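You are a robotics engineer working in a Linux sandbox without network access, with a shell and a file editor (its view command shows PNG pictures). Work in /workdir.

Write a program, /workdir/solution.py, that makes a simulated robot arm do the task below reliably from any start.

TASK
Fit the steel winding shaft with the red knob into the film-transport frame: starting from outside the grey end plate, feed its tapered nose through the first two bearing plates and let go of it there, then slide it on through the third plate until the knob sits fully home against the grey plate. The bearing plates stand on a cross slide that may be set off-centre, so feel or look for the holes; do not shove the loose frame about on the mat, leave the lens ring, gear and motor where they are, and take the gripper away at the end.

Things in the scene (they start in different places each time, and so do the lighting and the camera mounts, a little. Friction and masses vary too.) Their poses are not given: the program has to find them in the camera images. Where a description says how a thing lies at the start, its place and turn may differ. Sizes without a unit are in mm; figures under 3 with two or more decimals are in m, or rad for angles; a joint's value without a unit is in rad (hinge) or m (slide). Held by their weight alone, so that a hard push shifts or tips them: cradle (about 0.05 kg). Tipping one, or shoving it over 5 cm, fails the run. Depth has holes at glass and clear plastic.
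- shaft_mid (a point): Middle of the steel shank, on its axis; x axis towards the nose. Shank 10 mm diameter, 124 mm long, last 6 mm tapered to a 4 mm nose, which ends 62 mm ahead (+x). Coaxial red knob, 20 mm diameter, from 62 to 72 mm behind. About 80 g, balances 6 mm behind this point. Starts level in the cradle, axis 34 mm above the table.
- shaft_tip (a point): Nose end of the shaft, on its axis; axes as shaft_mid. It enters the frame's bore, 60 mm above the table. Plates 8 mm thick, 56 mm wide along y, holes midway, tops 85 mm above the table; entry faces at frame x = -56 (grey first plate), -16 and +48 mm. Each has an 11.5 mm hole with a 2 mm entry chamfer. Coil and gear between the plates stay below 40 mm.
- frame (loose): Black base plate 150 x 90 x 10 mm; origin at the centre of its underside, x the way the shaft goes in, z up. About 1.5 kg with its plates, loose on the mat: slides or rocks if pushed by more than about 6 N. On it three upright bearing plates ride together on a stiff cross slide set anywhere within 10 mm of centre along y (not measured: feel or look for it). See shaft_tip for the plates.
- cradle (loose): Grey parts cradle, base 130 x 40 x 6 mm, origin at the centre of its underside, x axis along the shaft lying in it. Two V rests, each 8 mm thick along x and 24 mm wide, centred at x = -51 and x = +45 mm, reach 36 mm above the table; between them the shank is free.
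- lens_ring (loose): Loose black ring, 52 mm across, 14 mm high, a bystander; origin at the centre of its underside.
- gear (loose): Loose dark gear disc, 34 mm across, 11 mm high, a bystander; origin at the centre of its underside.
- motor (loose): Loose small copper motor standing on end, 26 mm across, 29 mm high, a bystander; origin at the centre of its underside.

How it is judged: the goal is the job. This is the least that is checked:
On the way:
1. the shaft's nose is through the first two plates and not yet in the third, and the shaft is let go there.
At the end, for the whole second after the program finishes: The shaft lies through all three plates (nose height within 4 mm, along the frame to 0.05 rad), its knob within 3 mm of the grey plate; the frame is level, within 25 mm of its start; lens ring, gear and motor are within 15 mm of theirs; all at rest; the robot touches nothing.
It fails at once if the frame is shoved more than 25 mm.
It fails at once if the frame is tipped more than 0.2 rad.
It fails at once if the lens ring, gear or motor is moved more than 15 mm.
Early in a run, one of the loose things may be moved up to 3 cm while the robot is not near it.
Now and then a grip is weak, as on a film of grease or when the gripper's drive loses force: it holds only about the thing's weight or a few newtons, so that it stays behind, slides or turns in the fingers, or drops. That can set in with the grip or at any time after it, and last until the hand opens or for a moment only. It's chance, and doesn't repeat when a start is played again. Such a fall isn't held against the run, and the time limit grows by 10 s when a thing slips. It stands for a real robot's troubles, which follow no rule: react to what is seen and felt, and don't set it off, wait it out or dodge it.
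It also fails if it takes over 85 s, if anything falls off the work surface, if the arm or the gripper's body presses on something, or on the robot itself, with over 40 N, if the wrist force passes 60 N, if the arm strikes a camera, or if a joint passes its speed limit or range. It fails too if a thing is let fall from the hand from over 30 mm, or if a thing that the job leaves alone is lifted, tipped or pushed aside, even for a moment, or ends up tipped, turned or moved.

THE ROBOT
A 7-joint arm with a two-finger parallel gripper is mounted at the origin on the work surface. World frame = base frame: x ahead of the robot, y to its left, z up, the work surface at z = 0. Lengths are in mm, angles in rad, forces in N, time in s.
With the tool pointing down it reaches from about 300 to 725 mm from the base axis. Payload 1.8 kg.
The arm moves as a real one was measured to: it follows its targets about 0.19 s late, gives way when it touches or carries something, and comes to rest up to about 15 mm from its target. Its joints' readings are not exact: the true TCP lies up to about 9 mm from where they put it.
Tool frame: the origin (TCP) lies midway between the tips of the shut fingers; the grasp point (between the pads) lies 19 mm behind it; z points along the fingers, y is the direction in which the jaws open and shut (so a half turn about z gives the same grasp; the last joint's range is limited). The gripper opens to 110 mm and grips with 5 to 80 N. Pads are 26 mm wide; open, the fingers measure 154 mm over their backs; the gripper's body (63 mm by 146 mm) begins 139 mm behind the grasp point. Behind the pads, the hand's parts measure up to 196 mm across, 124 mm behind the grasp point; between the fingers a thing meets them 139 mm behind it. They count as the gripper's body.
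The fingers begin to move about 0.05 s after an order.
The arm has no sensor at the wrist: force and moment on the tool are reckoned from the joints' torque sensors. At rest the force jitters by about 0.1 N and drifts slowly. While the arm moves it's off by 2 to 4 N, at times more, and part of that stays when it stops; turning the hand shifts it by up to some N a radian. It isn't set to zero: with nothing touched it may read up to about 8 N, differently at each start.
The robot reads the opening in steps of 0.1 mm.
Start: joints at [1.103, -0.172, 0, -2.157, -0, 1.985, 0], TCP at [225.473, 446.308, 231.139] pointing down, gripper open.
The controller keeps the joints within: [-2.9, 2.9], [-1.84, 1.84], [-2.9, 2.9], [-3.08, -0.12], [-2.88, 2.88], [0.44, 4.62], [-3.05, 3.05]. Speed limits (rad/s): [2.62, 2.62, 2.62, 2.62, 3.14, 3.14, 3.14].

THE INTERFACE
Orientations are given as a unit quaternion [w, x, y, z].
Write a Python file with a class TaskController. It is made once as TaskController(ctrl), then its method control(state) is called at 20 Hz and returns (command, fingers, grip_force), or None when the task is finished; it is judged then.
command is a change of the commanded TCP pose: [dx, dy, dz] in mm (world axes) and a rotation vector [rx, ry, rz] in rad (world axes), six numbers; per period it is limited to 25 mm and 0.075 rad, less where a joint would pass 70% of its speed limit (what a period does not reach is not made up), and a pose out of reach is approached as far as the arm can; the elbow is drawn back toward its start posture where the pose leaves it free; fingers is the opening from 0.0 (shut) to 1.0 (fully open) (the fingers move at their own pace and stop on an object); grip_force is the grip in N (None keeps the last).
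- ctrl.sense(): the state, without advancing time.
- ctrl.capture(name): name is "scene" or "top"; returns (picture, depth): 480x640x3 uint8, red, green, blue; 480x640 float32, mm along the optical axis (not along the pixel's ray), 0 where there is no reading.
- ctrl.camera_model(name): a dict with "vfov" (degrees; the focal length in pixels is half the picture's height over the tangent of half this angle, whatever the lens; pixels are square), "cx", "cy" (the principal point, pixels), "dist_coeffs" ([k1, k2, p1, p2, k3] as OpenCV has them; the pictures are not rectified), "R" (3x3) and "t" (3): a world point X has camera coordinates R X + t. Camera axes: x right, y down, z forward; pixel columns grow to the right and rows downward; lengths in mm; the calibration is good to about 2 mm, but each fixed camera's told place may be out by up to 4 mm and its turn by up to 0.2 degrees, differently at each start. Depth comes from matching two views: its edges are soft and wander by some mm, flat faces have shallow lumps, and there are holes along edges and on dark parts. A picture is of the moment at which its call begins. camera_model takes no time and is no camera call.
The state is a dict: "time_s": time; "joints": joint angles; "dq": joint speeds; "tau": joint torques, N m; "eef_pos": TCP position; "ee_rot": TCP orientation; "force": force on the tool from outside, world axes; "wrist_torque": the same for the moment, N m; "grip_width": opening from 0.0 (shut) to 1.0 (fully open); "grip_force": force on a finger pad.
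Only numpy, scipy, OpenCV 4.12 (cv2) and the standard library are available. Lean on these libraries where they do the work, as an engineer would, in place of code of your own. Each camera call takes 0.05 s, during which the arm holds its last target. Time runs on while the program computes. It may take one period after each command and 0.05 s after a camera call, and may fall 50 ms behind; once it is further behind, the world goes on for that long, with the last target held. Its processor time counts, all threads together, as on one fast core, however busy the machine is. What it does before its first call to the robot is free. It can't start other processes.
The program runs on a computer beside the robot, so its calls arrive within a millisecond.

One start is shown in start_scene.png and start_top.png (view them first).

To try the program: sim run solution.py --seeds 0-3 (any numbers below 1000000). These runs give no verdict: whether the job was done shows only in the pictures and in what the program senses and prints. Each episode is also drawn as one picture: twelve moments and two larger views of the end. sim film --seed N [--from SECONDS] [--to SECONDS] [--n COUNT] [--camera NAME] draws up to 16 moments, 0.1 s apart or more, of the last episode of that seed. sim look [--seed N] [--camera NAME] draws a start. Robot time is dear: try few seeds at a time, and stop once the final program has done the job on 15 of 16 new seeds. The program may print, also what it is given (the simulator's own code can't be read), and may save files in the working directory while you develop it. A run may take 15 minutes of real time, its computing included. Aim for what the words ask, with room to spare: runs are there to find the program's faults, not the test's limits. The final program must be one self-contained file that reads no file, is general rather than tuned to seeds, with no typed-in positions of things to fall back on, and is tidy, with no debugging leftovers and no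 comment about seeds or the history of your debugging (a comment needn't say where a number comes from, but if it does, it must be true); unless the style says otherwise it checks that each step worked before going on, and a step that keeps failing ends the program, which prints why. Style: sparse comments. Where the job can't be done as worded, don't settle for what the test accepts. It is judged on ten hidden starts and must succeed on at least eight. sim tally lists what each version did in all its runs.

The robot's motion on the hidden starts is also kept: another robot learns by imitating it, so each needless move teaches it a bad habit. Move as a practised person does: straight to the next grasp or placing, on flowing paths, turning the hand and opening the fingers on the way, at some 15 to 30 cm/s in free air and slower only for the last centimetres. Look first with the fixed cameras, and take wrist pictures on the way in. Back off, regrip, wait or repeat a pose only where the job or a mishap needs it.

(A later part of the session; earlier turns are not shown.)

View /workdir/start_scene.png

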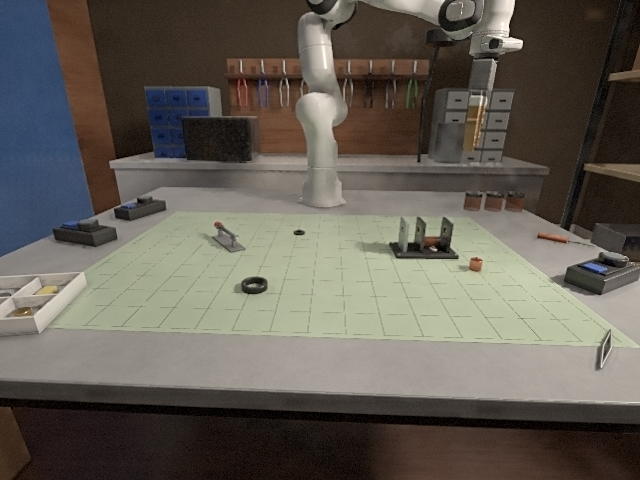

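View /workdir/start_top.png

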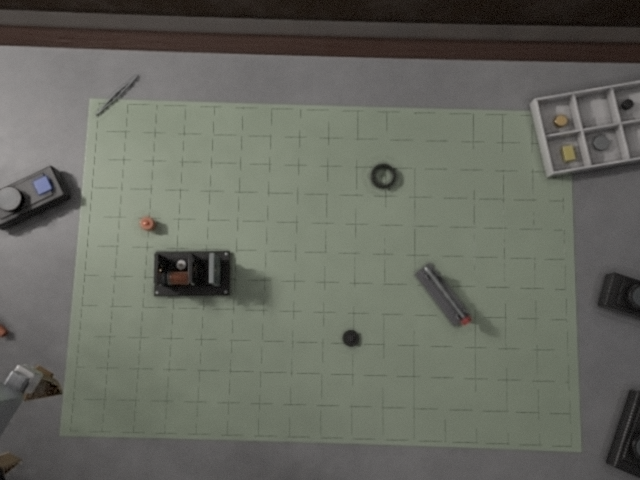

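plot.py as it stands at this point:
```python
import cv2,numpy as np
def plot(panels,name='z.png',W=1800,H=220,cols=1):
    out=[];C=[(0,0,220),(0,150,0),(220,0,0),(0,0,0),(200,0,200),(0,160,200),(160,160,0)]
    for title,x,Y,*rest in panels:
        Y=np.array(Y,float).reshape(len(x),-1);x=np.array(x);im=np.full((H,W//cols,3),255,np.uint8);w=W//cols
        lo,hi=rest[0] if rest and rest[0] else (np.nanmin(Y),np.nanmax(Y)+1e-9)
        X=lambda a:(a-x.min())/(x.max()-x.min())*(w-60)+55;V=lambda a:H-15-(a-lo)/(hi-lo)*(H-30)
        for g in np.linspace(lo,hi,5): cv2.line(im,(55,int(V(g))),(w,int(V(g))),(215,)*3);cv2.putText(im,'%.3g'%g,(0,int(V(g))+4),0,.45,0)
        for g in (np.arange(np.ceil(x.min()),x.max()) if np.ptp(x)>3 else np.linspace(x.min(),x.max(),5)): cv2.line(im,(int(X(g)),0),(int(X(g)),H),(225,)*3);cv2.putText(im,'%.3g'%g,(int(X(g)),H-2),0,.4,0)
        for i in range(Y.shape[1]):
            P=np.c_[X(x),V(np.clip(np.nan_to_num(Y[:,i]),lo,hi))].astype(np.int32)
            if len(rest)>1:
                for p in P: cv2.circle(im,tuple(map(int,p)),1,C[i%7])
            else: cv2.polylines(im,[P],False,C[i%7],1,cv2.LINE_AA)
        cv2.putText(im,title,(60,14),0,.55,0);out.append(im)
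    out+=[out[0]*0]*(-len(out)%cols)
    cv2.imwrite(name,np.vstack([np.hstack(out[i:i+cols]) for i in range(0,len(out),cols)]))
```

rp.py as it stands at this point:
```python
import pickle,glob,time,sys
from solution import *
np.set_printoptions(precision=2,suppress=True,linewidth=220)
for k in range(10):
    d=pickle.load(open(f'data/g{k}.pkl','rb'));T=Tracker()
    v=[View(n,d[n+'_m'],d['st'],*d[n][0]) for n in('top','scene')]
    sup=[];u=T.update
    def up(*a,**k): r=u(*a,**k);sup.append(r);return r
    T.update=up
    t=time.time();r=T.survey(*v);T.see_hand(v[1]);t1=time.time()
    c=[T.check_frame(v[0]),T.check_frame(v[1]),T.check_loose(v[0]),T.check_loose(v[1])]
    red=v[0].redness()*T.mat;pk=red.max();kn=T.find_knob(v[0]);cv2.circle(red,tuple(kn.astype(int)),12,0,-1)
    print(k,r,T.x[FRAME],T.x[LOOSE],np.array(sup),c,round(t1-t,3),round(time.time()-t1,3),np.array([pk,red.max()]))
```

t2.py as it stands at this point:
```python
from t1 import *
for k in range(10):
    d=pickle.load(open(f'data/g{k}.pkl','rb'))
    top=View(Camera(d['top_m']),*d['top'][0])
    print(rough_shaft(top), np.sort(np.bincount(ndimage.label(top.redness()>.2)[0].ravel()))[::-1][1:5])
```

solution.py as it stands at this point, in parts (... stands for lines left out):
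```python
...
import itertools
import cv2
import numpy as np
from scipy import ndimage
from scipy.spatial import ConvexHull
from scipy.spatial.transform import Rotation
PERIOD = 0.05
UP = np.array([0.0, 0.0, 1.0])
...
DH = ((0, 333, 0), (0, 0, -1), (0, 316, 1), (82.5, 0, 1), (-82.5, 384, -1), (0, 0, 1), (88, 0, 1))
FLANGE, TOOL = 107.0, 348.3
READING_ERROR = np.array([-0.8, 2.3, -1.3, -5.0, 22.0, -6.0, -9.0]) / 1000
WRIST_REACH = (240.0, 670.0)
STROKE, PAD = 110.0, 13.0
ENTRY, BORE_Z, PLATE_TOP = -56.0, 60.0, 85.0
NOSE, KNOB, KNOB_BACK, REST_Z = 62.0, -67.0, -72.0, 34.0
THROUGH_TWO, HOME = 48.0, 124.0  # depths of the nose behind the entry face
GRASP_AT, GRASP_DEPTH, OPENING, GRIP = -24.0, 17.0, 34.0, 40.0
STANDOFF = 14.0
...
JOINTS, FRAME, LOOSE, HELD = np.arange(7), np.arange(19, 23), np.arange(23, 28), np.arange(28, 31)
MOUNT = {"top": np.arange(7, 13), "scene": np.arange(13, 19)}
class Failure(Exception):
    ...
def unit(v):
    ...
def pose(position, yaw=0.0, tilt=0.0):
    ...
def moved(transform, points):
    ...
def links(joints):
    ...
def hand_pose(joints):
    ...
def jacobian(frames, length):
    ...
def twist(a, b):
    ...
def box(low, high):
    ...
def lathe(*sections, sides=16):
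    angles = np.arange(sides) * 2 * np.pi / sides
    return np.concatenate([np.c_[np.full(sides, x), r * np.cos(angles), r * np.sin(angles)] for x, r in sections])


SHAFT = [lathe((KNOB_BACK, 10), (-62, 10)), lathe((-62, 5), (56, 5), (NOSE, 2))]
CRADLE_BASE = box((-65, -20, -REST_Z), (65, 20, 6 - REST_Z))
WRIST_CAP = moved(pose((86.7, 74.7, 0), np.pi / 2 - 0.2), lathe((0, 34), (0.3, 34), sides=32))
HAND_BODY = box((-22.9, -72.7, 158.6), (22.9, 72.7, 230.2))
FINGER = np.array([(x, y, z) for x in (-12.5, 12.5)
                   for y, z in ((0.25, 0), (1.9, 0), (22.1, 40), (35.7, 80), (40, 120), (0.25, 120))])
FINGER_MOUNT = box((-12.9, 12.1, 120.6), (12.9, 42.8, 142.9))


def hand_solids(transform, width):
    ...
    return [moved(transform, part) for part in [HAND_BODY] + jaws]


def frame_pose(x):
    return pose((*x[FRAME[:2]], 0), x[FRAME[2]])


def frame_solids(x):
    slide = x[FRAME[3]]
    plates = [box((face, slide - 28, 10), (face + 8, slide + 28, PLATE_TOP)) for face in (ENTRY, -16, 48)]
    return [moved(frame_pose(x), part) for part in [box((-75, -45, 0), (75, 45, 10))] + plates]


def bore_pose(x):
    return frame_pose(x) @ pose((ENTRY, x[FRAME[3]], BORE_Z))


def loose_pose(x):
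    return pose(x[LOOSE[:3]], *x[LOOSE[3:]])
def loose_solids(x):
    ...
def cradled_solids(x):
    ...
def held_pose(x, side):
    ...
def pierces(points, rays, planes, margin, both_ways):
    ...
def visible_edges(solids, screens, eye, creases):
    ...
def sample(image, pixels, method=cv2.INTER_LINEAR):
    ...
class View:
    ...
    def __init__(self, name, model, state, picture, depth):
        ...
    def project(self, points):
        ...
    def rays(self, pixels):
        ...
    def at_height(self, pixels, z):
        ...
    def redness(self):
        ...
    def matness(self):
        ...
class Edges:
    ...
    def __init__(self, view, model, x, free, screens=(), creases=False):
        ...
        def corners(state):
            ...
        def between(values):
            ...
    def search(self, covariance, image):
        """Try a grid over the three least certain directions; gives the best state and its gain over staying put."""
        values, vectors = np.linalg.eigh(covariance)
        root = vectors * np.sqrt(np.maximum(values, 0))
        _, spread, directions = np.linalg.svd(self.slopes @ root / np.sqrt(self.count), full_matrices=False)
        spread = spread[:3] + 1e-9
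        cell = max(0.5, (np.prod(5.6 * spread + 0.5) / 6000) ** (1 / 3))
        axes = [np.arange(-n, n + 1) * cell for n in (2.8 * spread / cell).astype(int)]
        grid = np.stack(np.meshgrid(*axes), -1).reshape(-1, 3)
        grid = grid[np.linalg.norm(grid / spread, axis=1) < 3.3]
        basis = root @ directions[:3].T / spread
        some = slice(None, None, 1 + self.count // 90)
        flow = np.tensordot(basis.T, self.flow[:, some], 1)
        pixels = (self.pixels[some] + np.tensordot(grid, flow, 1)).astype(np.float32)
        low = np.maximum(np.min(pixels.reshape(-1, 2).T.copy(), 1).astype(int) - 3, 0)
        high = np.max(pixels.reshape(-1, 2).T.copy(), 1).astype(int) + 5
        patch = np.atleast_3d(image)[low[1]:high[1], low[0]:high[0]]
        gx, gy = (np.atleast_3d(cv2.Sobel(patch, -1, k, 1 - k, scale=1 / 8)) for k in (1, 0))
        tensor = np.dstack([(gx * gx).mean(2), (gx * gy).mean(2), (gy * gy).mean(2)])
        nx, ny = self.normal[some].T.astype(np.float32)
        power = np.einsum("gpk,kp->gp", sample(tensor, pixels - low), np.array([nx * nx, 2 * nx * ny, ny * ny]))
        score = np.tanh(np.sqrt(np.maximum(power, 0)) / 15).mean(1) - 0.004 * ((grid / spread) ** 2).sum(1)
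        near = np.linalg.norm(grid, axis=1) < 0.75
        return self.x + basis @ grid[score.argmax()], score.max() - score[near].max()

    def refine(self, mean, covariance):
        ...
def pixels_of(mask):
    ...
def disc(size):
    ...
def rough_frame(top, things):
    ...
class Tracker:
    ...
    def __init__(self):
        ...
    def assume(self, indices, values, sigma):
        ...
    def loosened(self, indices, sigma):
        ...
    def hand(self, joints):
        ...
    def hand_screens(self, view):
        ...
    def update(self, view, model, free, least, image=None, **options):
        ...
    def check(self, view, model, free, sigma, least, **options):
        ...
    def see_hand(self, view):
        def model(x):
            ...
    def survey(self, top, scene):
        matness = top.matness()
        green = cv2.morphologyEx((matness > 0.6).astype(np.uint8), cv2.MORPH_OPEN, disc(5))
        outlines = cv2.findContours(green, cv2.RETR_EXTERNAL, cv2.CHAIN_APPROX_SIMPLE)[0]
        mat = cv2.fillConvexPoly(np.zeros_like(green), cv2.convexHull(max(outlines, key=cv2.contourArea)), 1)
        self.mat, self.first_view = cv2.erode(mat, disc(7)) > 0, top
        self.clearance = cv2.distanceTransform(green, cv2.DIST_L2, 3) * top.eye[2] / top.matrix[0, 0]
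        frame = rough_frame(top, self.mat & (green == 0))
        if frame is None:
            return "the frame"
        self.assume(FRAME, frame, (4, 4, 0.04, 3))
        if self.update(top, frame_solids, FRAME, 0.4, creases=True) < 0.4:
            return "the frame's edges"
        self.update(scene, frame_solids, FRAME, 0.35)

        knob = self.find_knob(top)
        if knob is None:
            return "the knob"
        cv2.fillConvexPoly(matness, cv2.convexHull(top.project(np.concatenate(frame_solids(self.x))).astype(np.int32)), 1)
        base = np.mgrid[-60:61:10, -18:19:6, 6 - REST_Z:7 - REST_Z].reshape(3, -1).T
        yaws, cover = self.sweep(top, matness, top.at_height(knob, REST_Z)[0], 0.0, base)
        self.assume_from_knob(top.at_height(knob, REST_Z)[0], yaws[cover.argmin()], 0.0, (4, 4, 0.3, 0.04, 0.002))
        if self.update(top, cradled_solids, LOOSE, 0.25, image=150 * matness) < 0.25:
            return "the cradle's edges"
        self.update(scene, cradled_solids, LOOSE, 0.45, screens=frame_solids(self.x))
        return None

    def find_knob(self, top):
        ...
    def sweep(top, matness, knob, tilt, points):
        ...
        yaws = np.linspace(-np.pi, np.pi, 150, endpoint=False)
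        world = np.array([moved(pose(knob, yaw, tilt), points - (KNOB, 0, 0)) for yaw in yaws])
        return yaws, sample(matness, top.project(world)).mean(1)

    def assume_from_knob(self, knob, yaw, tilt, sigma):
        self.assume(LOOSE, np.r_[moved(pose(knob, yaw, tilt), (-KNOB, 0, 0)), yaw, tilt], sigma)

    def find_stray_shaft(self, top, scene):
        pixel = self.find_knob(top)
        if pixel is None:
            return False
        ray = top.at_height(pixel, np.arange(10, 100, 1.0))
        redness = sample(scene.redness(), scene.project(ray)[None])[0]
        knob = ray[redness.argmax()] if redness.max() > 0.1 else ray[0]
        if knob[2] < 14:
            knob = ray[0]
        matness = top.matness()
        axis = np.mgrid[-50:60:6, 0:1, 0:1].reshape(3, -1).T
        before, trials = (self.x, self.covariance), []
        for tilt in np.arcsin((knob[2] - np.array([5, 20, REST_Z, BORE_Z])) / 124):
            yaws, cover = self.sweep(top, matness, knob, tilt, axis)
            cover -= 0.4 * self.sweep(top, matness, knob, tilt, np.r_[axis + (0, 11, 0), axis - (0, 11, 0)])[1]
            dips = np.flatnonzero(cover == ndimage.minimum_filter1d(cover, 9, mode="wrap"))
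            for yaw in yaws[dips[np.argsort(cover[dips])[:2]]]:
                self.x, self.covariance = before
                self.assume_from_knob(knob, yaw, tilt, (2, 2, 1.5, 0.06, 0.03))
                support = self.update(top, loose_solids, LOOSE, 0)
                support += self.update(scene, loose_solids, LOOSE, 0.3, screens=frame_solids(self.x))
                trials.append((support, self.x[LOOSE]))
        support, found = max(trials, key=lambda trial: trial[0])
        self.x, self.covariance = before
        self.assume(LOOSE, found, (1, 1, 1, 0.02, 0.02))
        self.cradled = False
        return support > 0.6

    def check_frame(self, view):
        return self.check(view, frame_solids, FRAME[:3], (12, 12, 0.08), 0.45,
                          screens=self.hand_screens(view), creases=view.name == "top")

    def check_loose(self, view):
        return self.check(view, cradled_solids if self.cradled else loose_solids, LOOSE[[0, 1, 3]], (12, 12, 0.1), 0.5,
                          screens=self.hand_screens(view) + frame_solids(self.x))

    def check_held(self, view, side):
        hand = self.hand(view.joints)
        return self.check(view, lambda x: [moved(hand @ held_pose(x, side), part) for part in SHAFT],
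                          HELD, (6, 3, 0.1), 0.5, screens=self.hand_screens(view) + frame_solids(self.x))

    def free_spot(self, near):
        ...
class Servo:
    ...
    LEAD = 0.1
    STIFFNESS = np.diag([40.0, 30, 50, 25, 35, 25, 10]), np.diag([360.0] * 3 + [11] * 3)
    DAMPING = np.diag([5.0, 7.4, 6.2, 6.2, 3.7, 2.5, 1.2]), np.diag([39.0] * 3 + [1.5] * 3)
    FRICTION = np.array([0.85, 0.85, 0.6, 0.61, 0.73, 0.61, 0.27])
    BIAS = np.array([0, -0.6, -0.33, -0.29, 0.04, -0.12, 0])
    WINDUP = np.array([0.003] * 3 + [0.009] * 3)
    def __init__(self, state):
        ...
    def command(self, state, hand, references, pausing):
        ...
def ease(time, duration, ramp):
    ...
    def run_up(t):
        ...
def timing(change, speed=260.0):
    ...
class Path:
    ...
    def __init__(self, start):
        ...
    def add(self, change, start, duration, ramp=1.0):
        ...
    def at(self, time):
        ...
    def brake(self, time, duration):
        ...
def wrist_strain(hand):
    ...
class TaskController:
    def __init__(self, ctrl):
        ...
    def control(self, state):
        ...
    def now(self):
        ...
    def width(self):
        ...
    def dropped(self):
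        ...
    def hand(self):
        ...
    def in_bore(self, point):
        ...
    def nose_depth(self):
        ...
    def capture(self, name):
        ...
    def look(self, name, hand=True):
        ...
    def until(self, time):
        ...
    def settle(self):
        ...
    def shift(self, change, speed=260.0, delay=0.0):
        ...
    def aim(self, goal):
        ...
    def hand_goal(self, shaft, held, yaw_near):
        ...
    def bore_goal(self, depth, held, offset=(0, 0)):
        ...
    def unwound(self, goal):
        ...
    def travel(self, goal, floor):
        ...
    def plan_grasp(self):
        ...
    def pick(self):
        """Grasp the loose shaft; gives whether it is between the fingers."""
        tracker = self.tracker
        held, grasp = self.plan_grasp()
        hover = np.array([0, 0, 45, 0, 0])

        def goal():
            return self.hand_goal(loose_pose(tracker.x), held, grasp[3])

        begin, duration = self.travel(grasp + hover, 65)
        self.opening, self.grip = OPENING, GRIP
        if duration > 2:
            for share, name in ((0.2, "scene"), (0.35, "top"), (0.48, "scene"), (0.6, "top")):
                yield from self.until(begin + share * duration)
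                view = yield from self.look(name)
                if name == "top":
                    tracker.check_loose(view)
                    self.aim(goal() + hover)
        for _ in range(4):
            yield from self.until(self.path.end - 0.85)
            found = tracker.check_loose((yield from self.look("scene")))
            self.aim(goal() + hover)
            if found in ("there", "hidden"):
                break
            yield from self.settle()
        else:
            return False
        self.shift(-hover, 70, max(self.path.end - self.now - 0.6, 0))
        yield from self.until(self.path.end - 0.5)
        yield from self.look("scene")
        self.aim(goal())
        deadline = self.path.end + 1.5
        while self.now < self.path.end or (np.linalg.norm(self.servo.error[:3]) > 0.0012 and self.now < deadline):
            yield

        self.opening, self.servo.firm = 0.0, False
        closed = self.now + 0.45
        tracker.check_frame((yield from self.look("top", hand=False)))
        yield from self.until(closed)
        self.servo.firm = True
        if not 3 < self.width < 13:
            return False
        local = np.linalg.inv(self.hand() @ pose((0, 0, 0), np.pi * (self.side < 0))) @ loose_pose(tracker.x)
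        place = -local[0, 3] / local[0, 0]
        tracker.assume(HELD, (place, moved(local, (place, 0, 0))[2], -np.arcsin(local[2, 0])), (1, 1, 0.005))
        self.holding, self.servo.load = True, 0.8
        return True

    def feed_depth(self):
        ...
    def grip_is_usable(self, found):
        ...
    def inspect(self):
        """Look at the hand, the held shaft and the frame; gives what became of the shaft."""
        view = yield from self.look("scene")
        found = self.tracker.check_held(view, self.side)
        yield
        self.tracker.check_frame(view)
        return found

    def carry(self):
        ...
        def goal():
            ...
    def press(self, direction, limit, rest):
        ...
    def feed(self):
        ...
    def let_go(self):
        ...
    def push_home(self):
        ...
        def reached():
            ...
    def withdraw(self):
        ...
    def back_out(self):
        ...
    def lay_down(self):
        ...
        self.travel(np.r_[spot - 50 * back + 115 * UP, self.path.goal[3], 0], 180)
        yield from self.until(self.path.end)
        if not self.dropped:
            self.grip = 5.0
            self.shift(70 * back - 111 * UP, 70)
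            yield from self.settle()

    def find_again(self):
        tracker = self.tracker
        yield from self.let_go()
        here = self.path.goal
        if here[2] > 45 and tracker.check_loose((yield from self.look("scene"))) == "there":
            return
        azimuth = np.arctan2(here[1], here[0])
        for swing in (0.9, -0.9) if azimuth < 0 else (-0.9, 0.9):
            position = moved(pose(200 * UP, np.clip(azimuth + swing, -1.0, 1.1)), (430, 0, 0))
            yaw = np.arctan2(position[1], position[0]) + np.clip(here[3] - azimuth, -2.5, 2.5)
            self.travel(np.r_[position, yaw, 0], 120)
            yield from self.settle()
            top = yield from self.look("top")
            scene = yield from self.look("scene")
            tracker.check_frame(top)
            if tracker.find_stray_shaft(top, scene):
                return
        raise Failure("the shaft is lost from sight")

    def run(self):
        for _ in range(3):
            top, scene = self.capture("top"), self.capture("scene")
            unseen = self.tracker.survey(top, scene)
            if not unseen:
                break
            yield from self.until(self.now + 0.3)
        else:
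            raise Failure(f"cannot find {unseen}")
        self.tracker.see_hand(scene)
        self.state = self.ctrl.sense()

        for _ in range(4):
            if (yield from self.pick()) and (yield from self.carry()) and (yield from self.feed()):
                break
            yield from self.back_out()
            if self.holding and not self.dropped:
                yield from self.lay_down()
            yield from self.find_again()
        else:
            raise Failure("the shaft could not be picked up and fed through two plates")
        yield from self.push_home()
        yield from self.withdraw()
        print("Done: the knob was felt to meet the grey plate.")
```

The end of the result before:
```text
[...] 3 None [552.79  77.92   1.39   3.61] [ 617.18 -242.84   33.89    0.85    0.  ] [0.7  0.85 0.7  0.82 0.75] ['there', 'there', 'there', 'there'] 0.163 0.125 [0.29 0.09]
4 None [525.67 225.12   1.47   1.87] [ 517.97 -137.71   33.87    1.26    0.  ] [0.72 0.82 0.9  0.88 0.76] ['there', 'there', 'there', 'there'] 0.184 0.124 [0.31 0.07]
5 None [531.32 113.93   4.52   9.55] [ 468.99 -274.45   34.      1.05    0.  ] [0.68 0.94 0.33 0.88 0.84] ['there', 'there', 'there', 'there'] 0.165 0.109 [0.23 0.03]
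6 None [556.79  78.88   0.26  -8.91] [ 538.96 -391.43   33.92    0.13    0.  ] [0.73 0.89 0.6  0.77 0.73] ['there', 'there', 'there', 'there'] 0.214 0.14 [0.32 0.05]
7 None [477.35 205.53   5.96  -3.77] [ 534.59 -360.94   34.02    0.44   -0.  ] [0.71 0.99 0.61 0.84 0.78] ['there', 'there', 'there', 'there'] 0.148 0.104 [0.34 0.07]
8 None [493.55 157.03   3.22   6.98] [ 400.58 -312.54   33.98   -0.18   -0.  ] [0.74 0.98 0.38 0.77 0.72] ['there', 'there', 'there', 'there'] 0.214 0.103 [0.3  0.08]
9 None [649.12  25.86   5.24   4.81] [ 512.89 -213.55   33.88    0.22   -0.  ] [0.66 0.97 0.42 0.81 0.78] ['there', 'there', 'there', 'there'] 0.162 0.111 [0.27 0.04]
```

```bash
cd /workdir; cat > rp2.py <<'E'
import pickle,glob,time,sys
from solution import *
from plot import plot
ims=[];pan=[]
for k in range(10):
    d=pickle.load(open(f'data/g{k}.pkl','rb'));T=Tracker()
    v=[View(n,d[n+'_m'],d['st'],*d[n][0]) for n in('top','scene')];T.survey(*v);x=T.x
    def rect(w,P):
        P=moved(frame_pose(x),P.reshape(-1,3));m=MOUNT[w.name];P=P+x[m[:3]]+np.cross(x[m[3:]],P-w.eye);return w.project(P)
    a,b=np.meshgrid(np.arange(-80,80,.4),np.arange(-50,50,.4));row=[]
    for z in (85,15):
        im=np.clip(sample(v[0].rgb,rect(v[0],np.dstack([a,b,0*a+z])).reshape(*a.shape,2),cv2.INTER_CUBIC)*1.7,0,255).astype(np.uint8)[...,::-1].copy()
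        for y in((-28,28) if z==85 else (0,)):
            for xx in range(0,400,8): im[int(round((x[FRAME[3]]+y+50)/.4)),xx]=(0,255,255)
        cv2.putText(im,'%d %.1f'%(k,x[FRAME[3]]),(0,20),0,.6,(0,0,255),2);row.append(im)
    ims.append(np.hstack(row))
    S=np.arange(-12,12,.25);Y=[]
    for w in v:
        y=[]
        for s in S:
            xx=x.copy();xx[FRAME[3]]=s;e=Edges(w,frame_solids,xx,FRAME,creases=w.name=='top');sl=e.slopes[:,FRAME[3]]
            g=(sample(w.rgb,(e.pixels+.5*e.normal)[None],cv2.INTER_CUBIC)-sample(w.rgb,(e.pixels-.5*e.normal)[None],cv2.INTER_CUBIC))[0]
            y.append((np.tanh(np.sqrt((g**2).mean(1))/25)*(abs(sl)>.05)).sum()/(abs(sl)>.05).sum())
        Y.append(y)
    pan.append((f'{k} {x[FRAME[3]]:.1f}',S,np.array(Y).T))
cv2.imwrite('z.png',np.vstack([np.hstack(ims[i:i+2]) for i in range(0,10,2)]));plot(pan,'z1.png',cols=2)
E
OMP_NUM_THREADS=1 python3 rp2.py
```

View /workdir/z.png

View /workdir/z1.png

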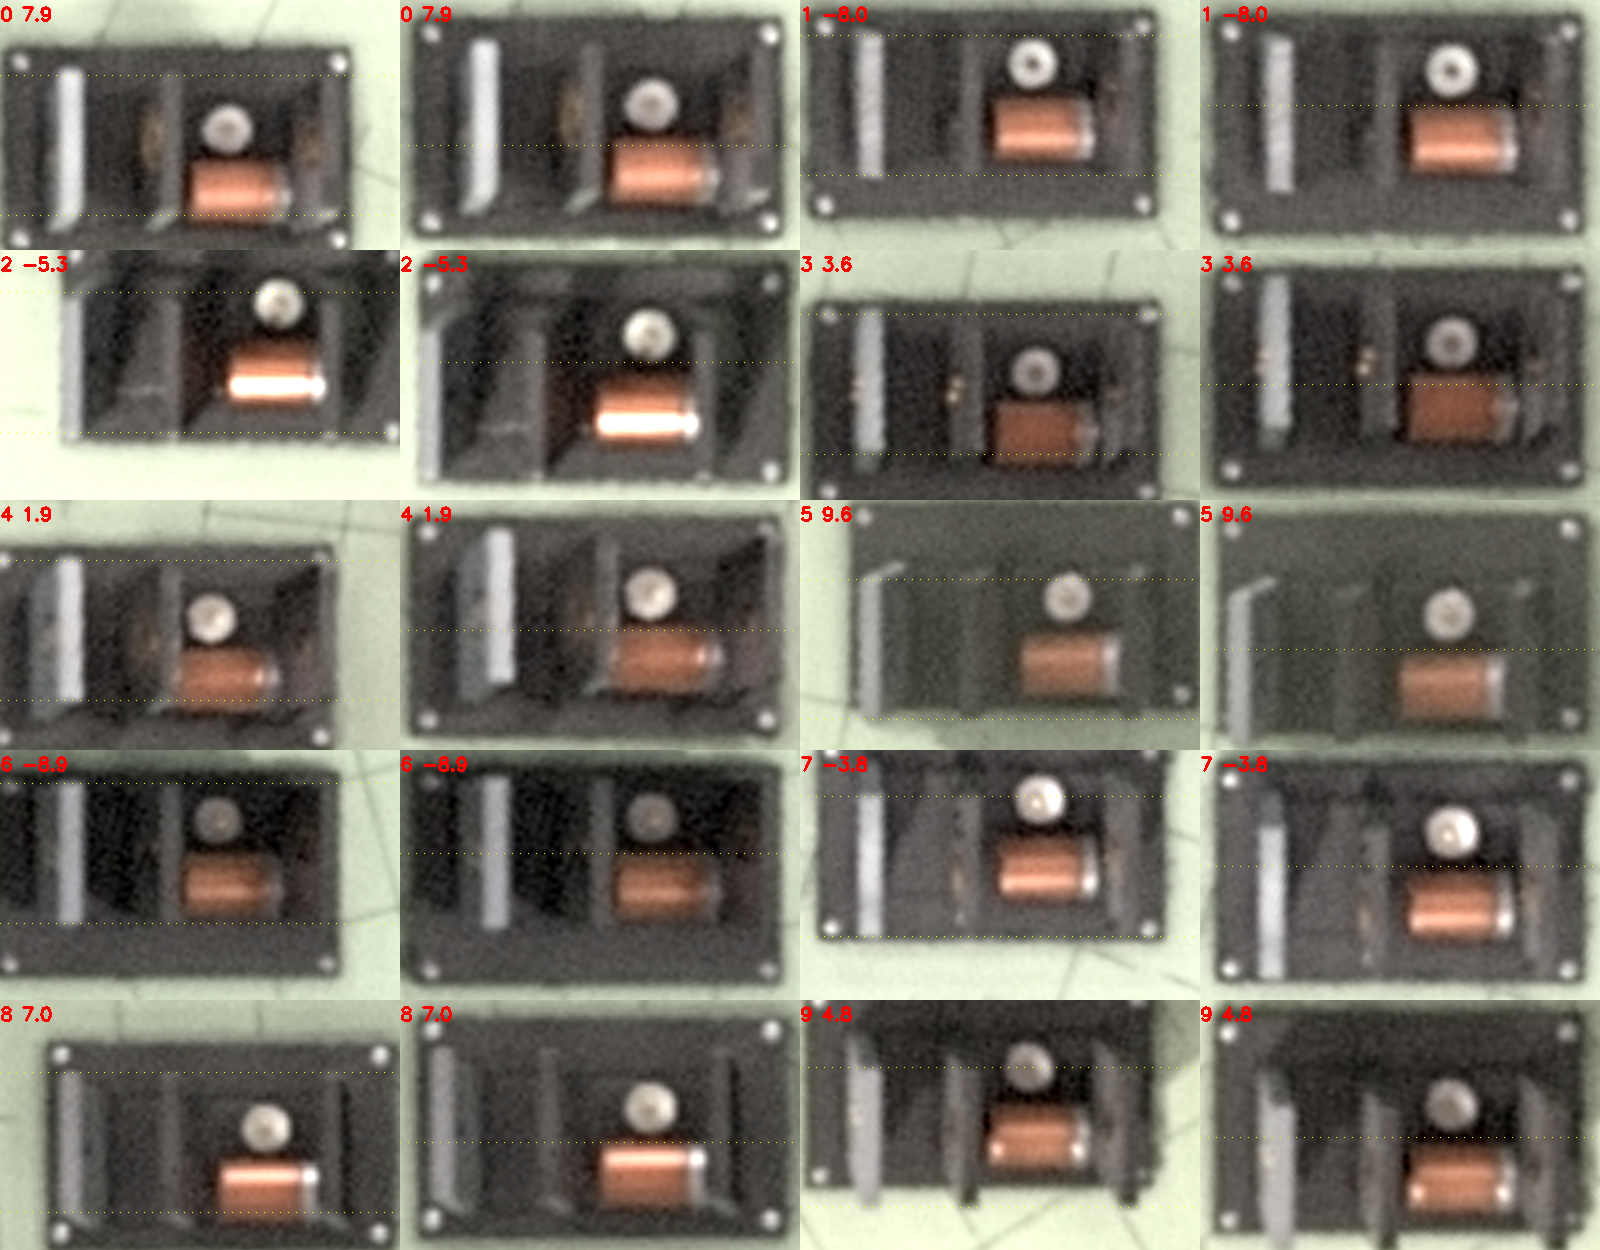

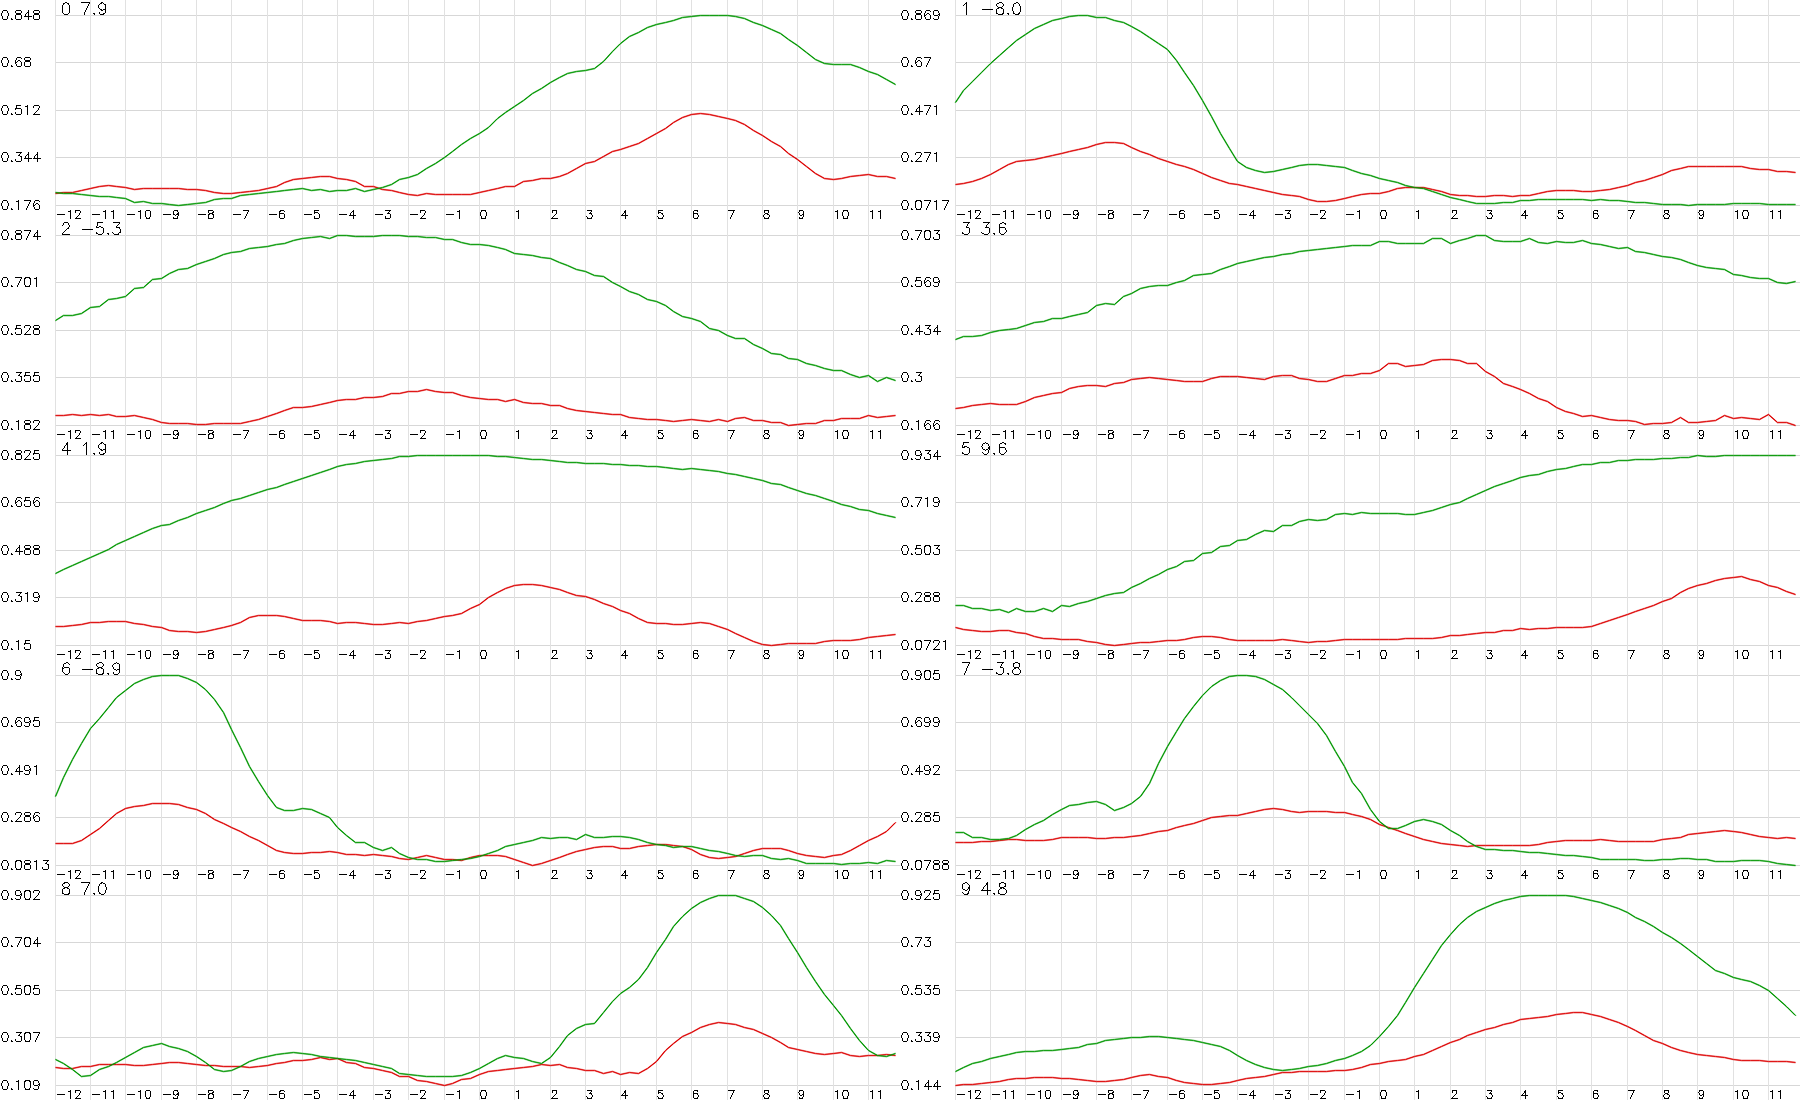

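```bash
cd /workdir; cat > rp3.py <<'E'
import pickle
from solution import *
np.set_printoptions(precision=2,suppress=True,linewidth=220)
A=[]
for k in range(10):
    d=pickle.load(open(f'data/g{k}.pkl','rb'));T=Tracker()
    v=[View(n,d[n+'_m'],d['st'],*d[n][0]) for n in('top','scene')];T.survey(*v)
    for i in range(3):
        T.covariance=T.loosened(FRAME[3:],[3]);T.update(v[0],frame_solids,FRAME,0,creases=True);T.update(v[1],frame_solids,FRAME,0)
    s=T.x[FRAME[3]];x=T.x.copy();x[HELD]=(20,s-14,10)
    m=lambda x:[moved(frame_pose(x)@pose((x[28],x[29],15),0,np.pi/2),lathe((0,x[30]),(.3,x[30]),sides=20))]
    P=np.zeros((31,31));P[HELD,HELD]=9
    for i in range(3): x,_,sup=Edges(v[0],m,x,HELD).refine(x,P)
    e=moved(np.linalg.inv(frame_pose(x)),v[0].eye);r=np.r_[s,x[28],x[29]-s,x[30],sup,e[:2]/e[2]];print(k,r);A.append(r)
A=np.array(A);X=np.r_[np.c_[np.ones(10),np.zeros(10),A[:,5]],np.c_[np.zeros(10),np.ones(10),A[:,6]]];y=np.r_[A[:,1],A[:,2]];c=np.linalg.lstsq(X,y)[0];print(c,y-X@c)
E
OMP_NUM_THREADS=1 python3 rp3.py
```

```text
0 [  6.95  20.51 -15.06   9.97   1.    -0.12   0.13]
1 [ -8.16  20.6  -13.68   9.97   1.    -0.09  -0.06]
2 [ -0.21  19.57 -15.77   9.94   1.     0.18  -0.19]
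3 [  1.76  20.41 -14.69   9.81   1.    -0.07   0.15]
4 [  1.55  20.16 -14.14   9.84   1.    -0.2    0.13]
5 [  9.85  19.54 -14.06   9.75   1.     0.12  -0.1 ]
6 [ -9.04  20.71 -13.91   9.81   1.    -0.18  -0.  ]
7 [ -3.91  20.5  -13.05  10.02   1.    -0.05  -0.2 ]
8 [  6.93  20.01 -14.03   9.95   1.     0.11   0.11]
9 [  5.15  20.22 -13.16  10.03   1.    -0.11  -0.22]
[ 20.14 -14.21  -2.07] [ 0.12  0.27 -0.19  0.12 -0.4  -0.34  0.21  0.26  0.09 -0.14 -0.58  0.41 -1.96 -0.17  0.34 -0.07  0.29  0.74  0.41  0.6 ]
```

```bash
cd /workdir; python3 - <<'E'
t=open('solution.py').read()
t=t.replace('''WRIST_CAP =''','''FRAME_BASE = box((-75, -45, 0), (75, 45, 10))
PLATES = [box((face, -28, 10), (face + 8, 28, PLATE_TOP)) for face in (ENTRY, -16, 48)]
SLIDE_GEAR = moved(pose((20, -14, 13.5), 0, np.pi / 2), lathe((0, 10), (0.3, 10), sides=20))
WRIST_CAP =''')
a=t.index('def frame_solids');b=t.index('def bore_pose')
t=t[:a]+'''def base_solids(x):
    return [moved(frame_pose(x), FRAME_BASE)]


def slide_solids(x):
    slide = frame_pose(x) @ pose((0, x[FRAME[3]], 0))
    return [moved(slide, part) for part in PLATES + [SLIDE_GEAR]]


def frame_solids(x):
    return base_solids(x) + slide_solids(x)


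'''+t[b:]
t=t.replace('''        self.assume(FRAME, frame, (4, 4, 0.04, 3))
        if self.update(top, frame_solids, FRAME, 0.4, creases=True) < 0.4:
            return "the frame's edges"
''','''        self.assume(FRAME, frame, (4, 4, 0.04, 5))
        if self.update(top, base_solids, FRAME, 0.5, screens=slide_solids(self.x)) < 0.5:
            return "the frame's edges"
        if self.update(top, slide_solids, FRAME, 0.2, creases=True) < 0.2:
            return "the bearing plates"
''')
t=t.replace("some = slice(None, None, 1 + self.count // 90)","some = slice(None, None, 1 + self.count * len(grid) // 300000)")
open('solution.py','w').write(t)
E
OMP_NUM_THREADS=1 python3 rp.py
cat > devtail.py <<'E'

import pickle,os
np.set_printoptions(precision=2,suppress=True,linewidth=200)
Base=TaskController
class TaskController(Base):
    def __init__(s,c):
        s.L=[];s.P=[];s.ph='';s.ev=[];Base.__init__(s,c);s.id='%d'%abs(c.camera_model('top')['t'][1]*100)
        T=s.tracker
        def wrap(n):
            f=getattr(T,n)
            def g(v,*a,**k):
                x0=T.x.copy();r=f(v,*a,**k);s.ev.append((round(s.state['time_s'],2),n,v.name,r))
                if r in('moved','missing',False) or n=='find_stray_shaft': print(s.ev[-1],(T.x-x0)[19:],T.x[19:] if n=='find_stray_shaft' else '')
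                return r
            setattr(T,n,g)
        for n in('see_hand','check_frame','check_loose','check_held','find_stray_shaft'):wrap(n)
        def phase(n):
            f=getattr(s,n)
            def g(*a):
                s.ph=n;t=s.state['time_s'];r=yield from f(*a);s.ev.append((round(t,2),n,round(s.state['time_s'],2),r))
                if n=='press' or r is False:print(s.ev[-1],'depth %.1f'%s.nose_depth())
                return r
            setattr(s,n,g)
        for n in('pick','carry','feed','press','push_home','withdraw','back_out','lay_down','find_again'):phase(n)
    def capture(s,n):
        v=Base.capture(s,n);s.P.append((s.state['time_s'],n,dict(joints=v.joints,grip_width=v.width/110),cv2.imencode('.png',v.rgb.astype(np.uint8))[1],v.depth.astype(np.uint16),s.tracker.x.copy(),s.side,s.holding));return v
    def fault(s,r): return r
    def control(s,st):
        r=Base.control(s,st)
        s.L.append(dict(st=s.state,ph=s.ph,err=s.servo.error.copy(),I=s.servo.integral.copy(),hand=s.hand(),bore=bore_pose(s.tracker.x),held=held_pose(s.tracker.x,s.side),cmd=r and r[0],side=s.side))
        if r is None:
            s.capture('scene');s.capture('top')
            print('id',s.id,'frame',s.tracker.x[FRAME],'held',s.tracker.x[HELD],'dq',s.tracker.x[:7]*1e3)
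            d=dict(L=s.L,ev=s.ev,m={n:s.ctrl.camera_model(n) for n in('top','scene')},cov=s.tracker.covariance)
            pickle.dump(d,open(f'/workdir/data/r{s.id}.pkl','wb'));pickle.dump(s.P[:30]+s.P[30:][-12:],open(f'/workdir/data/p{s.id}.pkl','wb'))
            return None
        return s.fault(r)
E
cat solution.py devtail.py > dev.py; sim run dev.py --seeds 0-3
```

```text
0 None [562.41  50.65   1.11   6.07] [ 516.16 -345.77   33.89    0.72   -0.  ] [0.97 0.7  0.91 0.8  0.84 0.71] ['there', 'there', 'there', 'there'] 0.242 0.139 [0.33 0.09]
1 None [428.22 124.03   0.53  -7.98] [ 394.29 -230.07   33.98    1.17   -0.  ] [0.98 0.55 0.87 0.67 0.9  0.76] ['there', 'there', 'there', 'there'] 0.201 0.176 [0.33 0.07]
2 None [603.75 193.59   4.6   -2.45] [ 492.83 -332.77   33.83    0.66   -0.  ] [0.87 0.6  0.94 0.84 0.91 0.68] ['there', 'there', 'there', 'there'] 0.177 0.108 [0.31 0.07]
3 None [552.78  77.98   1.39   1.48] [ 617.03 -242.87   33.87    0.85    0.  ] [0.96 0.6  0.87 0.7  0.84 0.76] ['there', 'there', 'there', 'there'] 0.183 0.117 [0.29 0.09]
4 None [525.76 225.01   1.47   1.52] [ 517.98 -137.86   33.86    1.26    0.  ] [0.94 0.65 0.82 0.89 0.89 0.75] ['there', 'there', 'there', 'there'] 0.169 0.103 [0.31 0.07]
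5 None [531.42 113.79   4.52   9.73] [ 469.19 -274.31   34.      1.06    0.  ] [0.95 0.51 0.94 0.34 0.91 0.81] ['there', 'there', 'there', 'there'] 0.171 0.119 [0.23 0.03]
6 None [556.5   78.77   0.26  -8.85] [ 538.36 -391.66   33.91    0.13    0.  ] [0.86 0.73 0.89 0.57 0.75 0.73] ['there', 'there', 'there', 'there'] 0.172 0.11 [0.32 0.05]
7 None [477.49 205.35   5.96  -3.61] [ 534.9  -360.67   34.02    0.44   -0.  ] [0.95 0.61 0.99 0.67 0.84 0.79] ['there', 'there', 'there', 'there'] 0.174 0.117 [0.34 0.07]
8 None [493.02 157.1    3.22   6.85] [ 400.7  -312.52   33.99   -0.18   -0.  ] [0.95 0.64 0.98 0.39 0.77 0.71] ['there', 'there', 'there', 'there'] 0.157 0.103 [0.3  0.08]
9 None [649.36  25.58   5.24   5.5 ] [ 512.84 -213.48   33.87    0.23   -0.  ] [0.92 0.6  0.96 0.45 0.82 0.78] ['there', 'there', 'there', 'there'] 0.161 0.109 [0.27 0.04]
seed 0: ran (16.92 s, 0.07 s of it while the program computed)
  peaks (forces smoothed over 0.04 s; joint_speed as a share of its limit): {'wrist_N': 4.46, 'joint_speed': 0.37}
  printed:
    (8.07, 'press', 10.62, False) depth 67.5
    (12.38, 'press', 14.07, True) depth 62.6
    Done: the knob was felt to meet the grey plate.
    id 54271 frame [560.    50.74   1.11   6.11] held [-22.96  16.91   0.  ] dq [-1.12  2.7  -2.16 -3.33 23.33 -6.97 -6.7 ]
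seed 1: ran (18.94 s, 0.14 s of it while the program computed)
  peaks (forces smoothed over 0.04 s; joint_speed as a share of its limit): {'wrist_N': 3.37, 'joint_speed': 0.49}
  printed:
    (10.04, 'press', 12.59, False) depth 67.0
    (14.29, 'press', 16.09, True) depth 62.5
    Done: the knob was felt to meet the grey plate.
    id 54080 frame [605.55 193.     4.6   -2.52] held [-23.39  16.99   0.  ] dq [ -0.45   1.61  -1.15  -4.56  22.98  -4.89 -10.08]
seed 2: ran (16.97 s, 0.12 s of it while the program computed)
  peaks (forces smoothed over 0.04 s; joint_speed as a share of its limit): {'wrist_N': 4.24, 'joint_speed': 0.3}
  printed:
    (6.87, 'check_held', 'scene', 'moved') [ 0.    0.    0.    0.    0.    0.    0.    0.    0.   -1.65 -0.75  0.11] 
    (8.02, 'press', 10.57, False) depth 66.7
    (12.32, 'press', 14.12, True) depth 64.1
    Done: the knob was felt to meet the grey plate.
    id 54490 frame [550.68  78.26   1.39   1.48] held [-25.03  15.98   0.11] dq [-0.91  2.17 -0.65 -3.89 24.87 -6.02 -1.1 ]
seed 3: ran (16.62 s, 0.07 s of it while the program computed)
  peaks (forces smoothed over 0.04 s; joint_speed as a share of its limit): {'wrist_N': 4.88, 'joint_speed': 0.33}
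  printed:
    (7.78, 'press', 10.28, False) depth 66.2
    (11.97, 'press', 13.78, True) depth 63.3
    Done: the knob was felt to meet the grey plate.
    id 52497 frame [427.92 124.78   0.53  -7.99] held [-24.44  16.59  -0.07] dq [-0.26  2.22 -2.05 -3.91 21.69 -8.8  -5.96]
seed 0 drawn, picture: /workdir/pics/film_20_0.png
seed 1 drawn, picture: /workdir/pics/film_20_1.png
seed 2 drawn, picture: /workdir/pics/film_20_2.png
seed 3 drawn, picture: /workdir/pics/film_20_3.png
4 run
```

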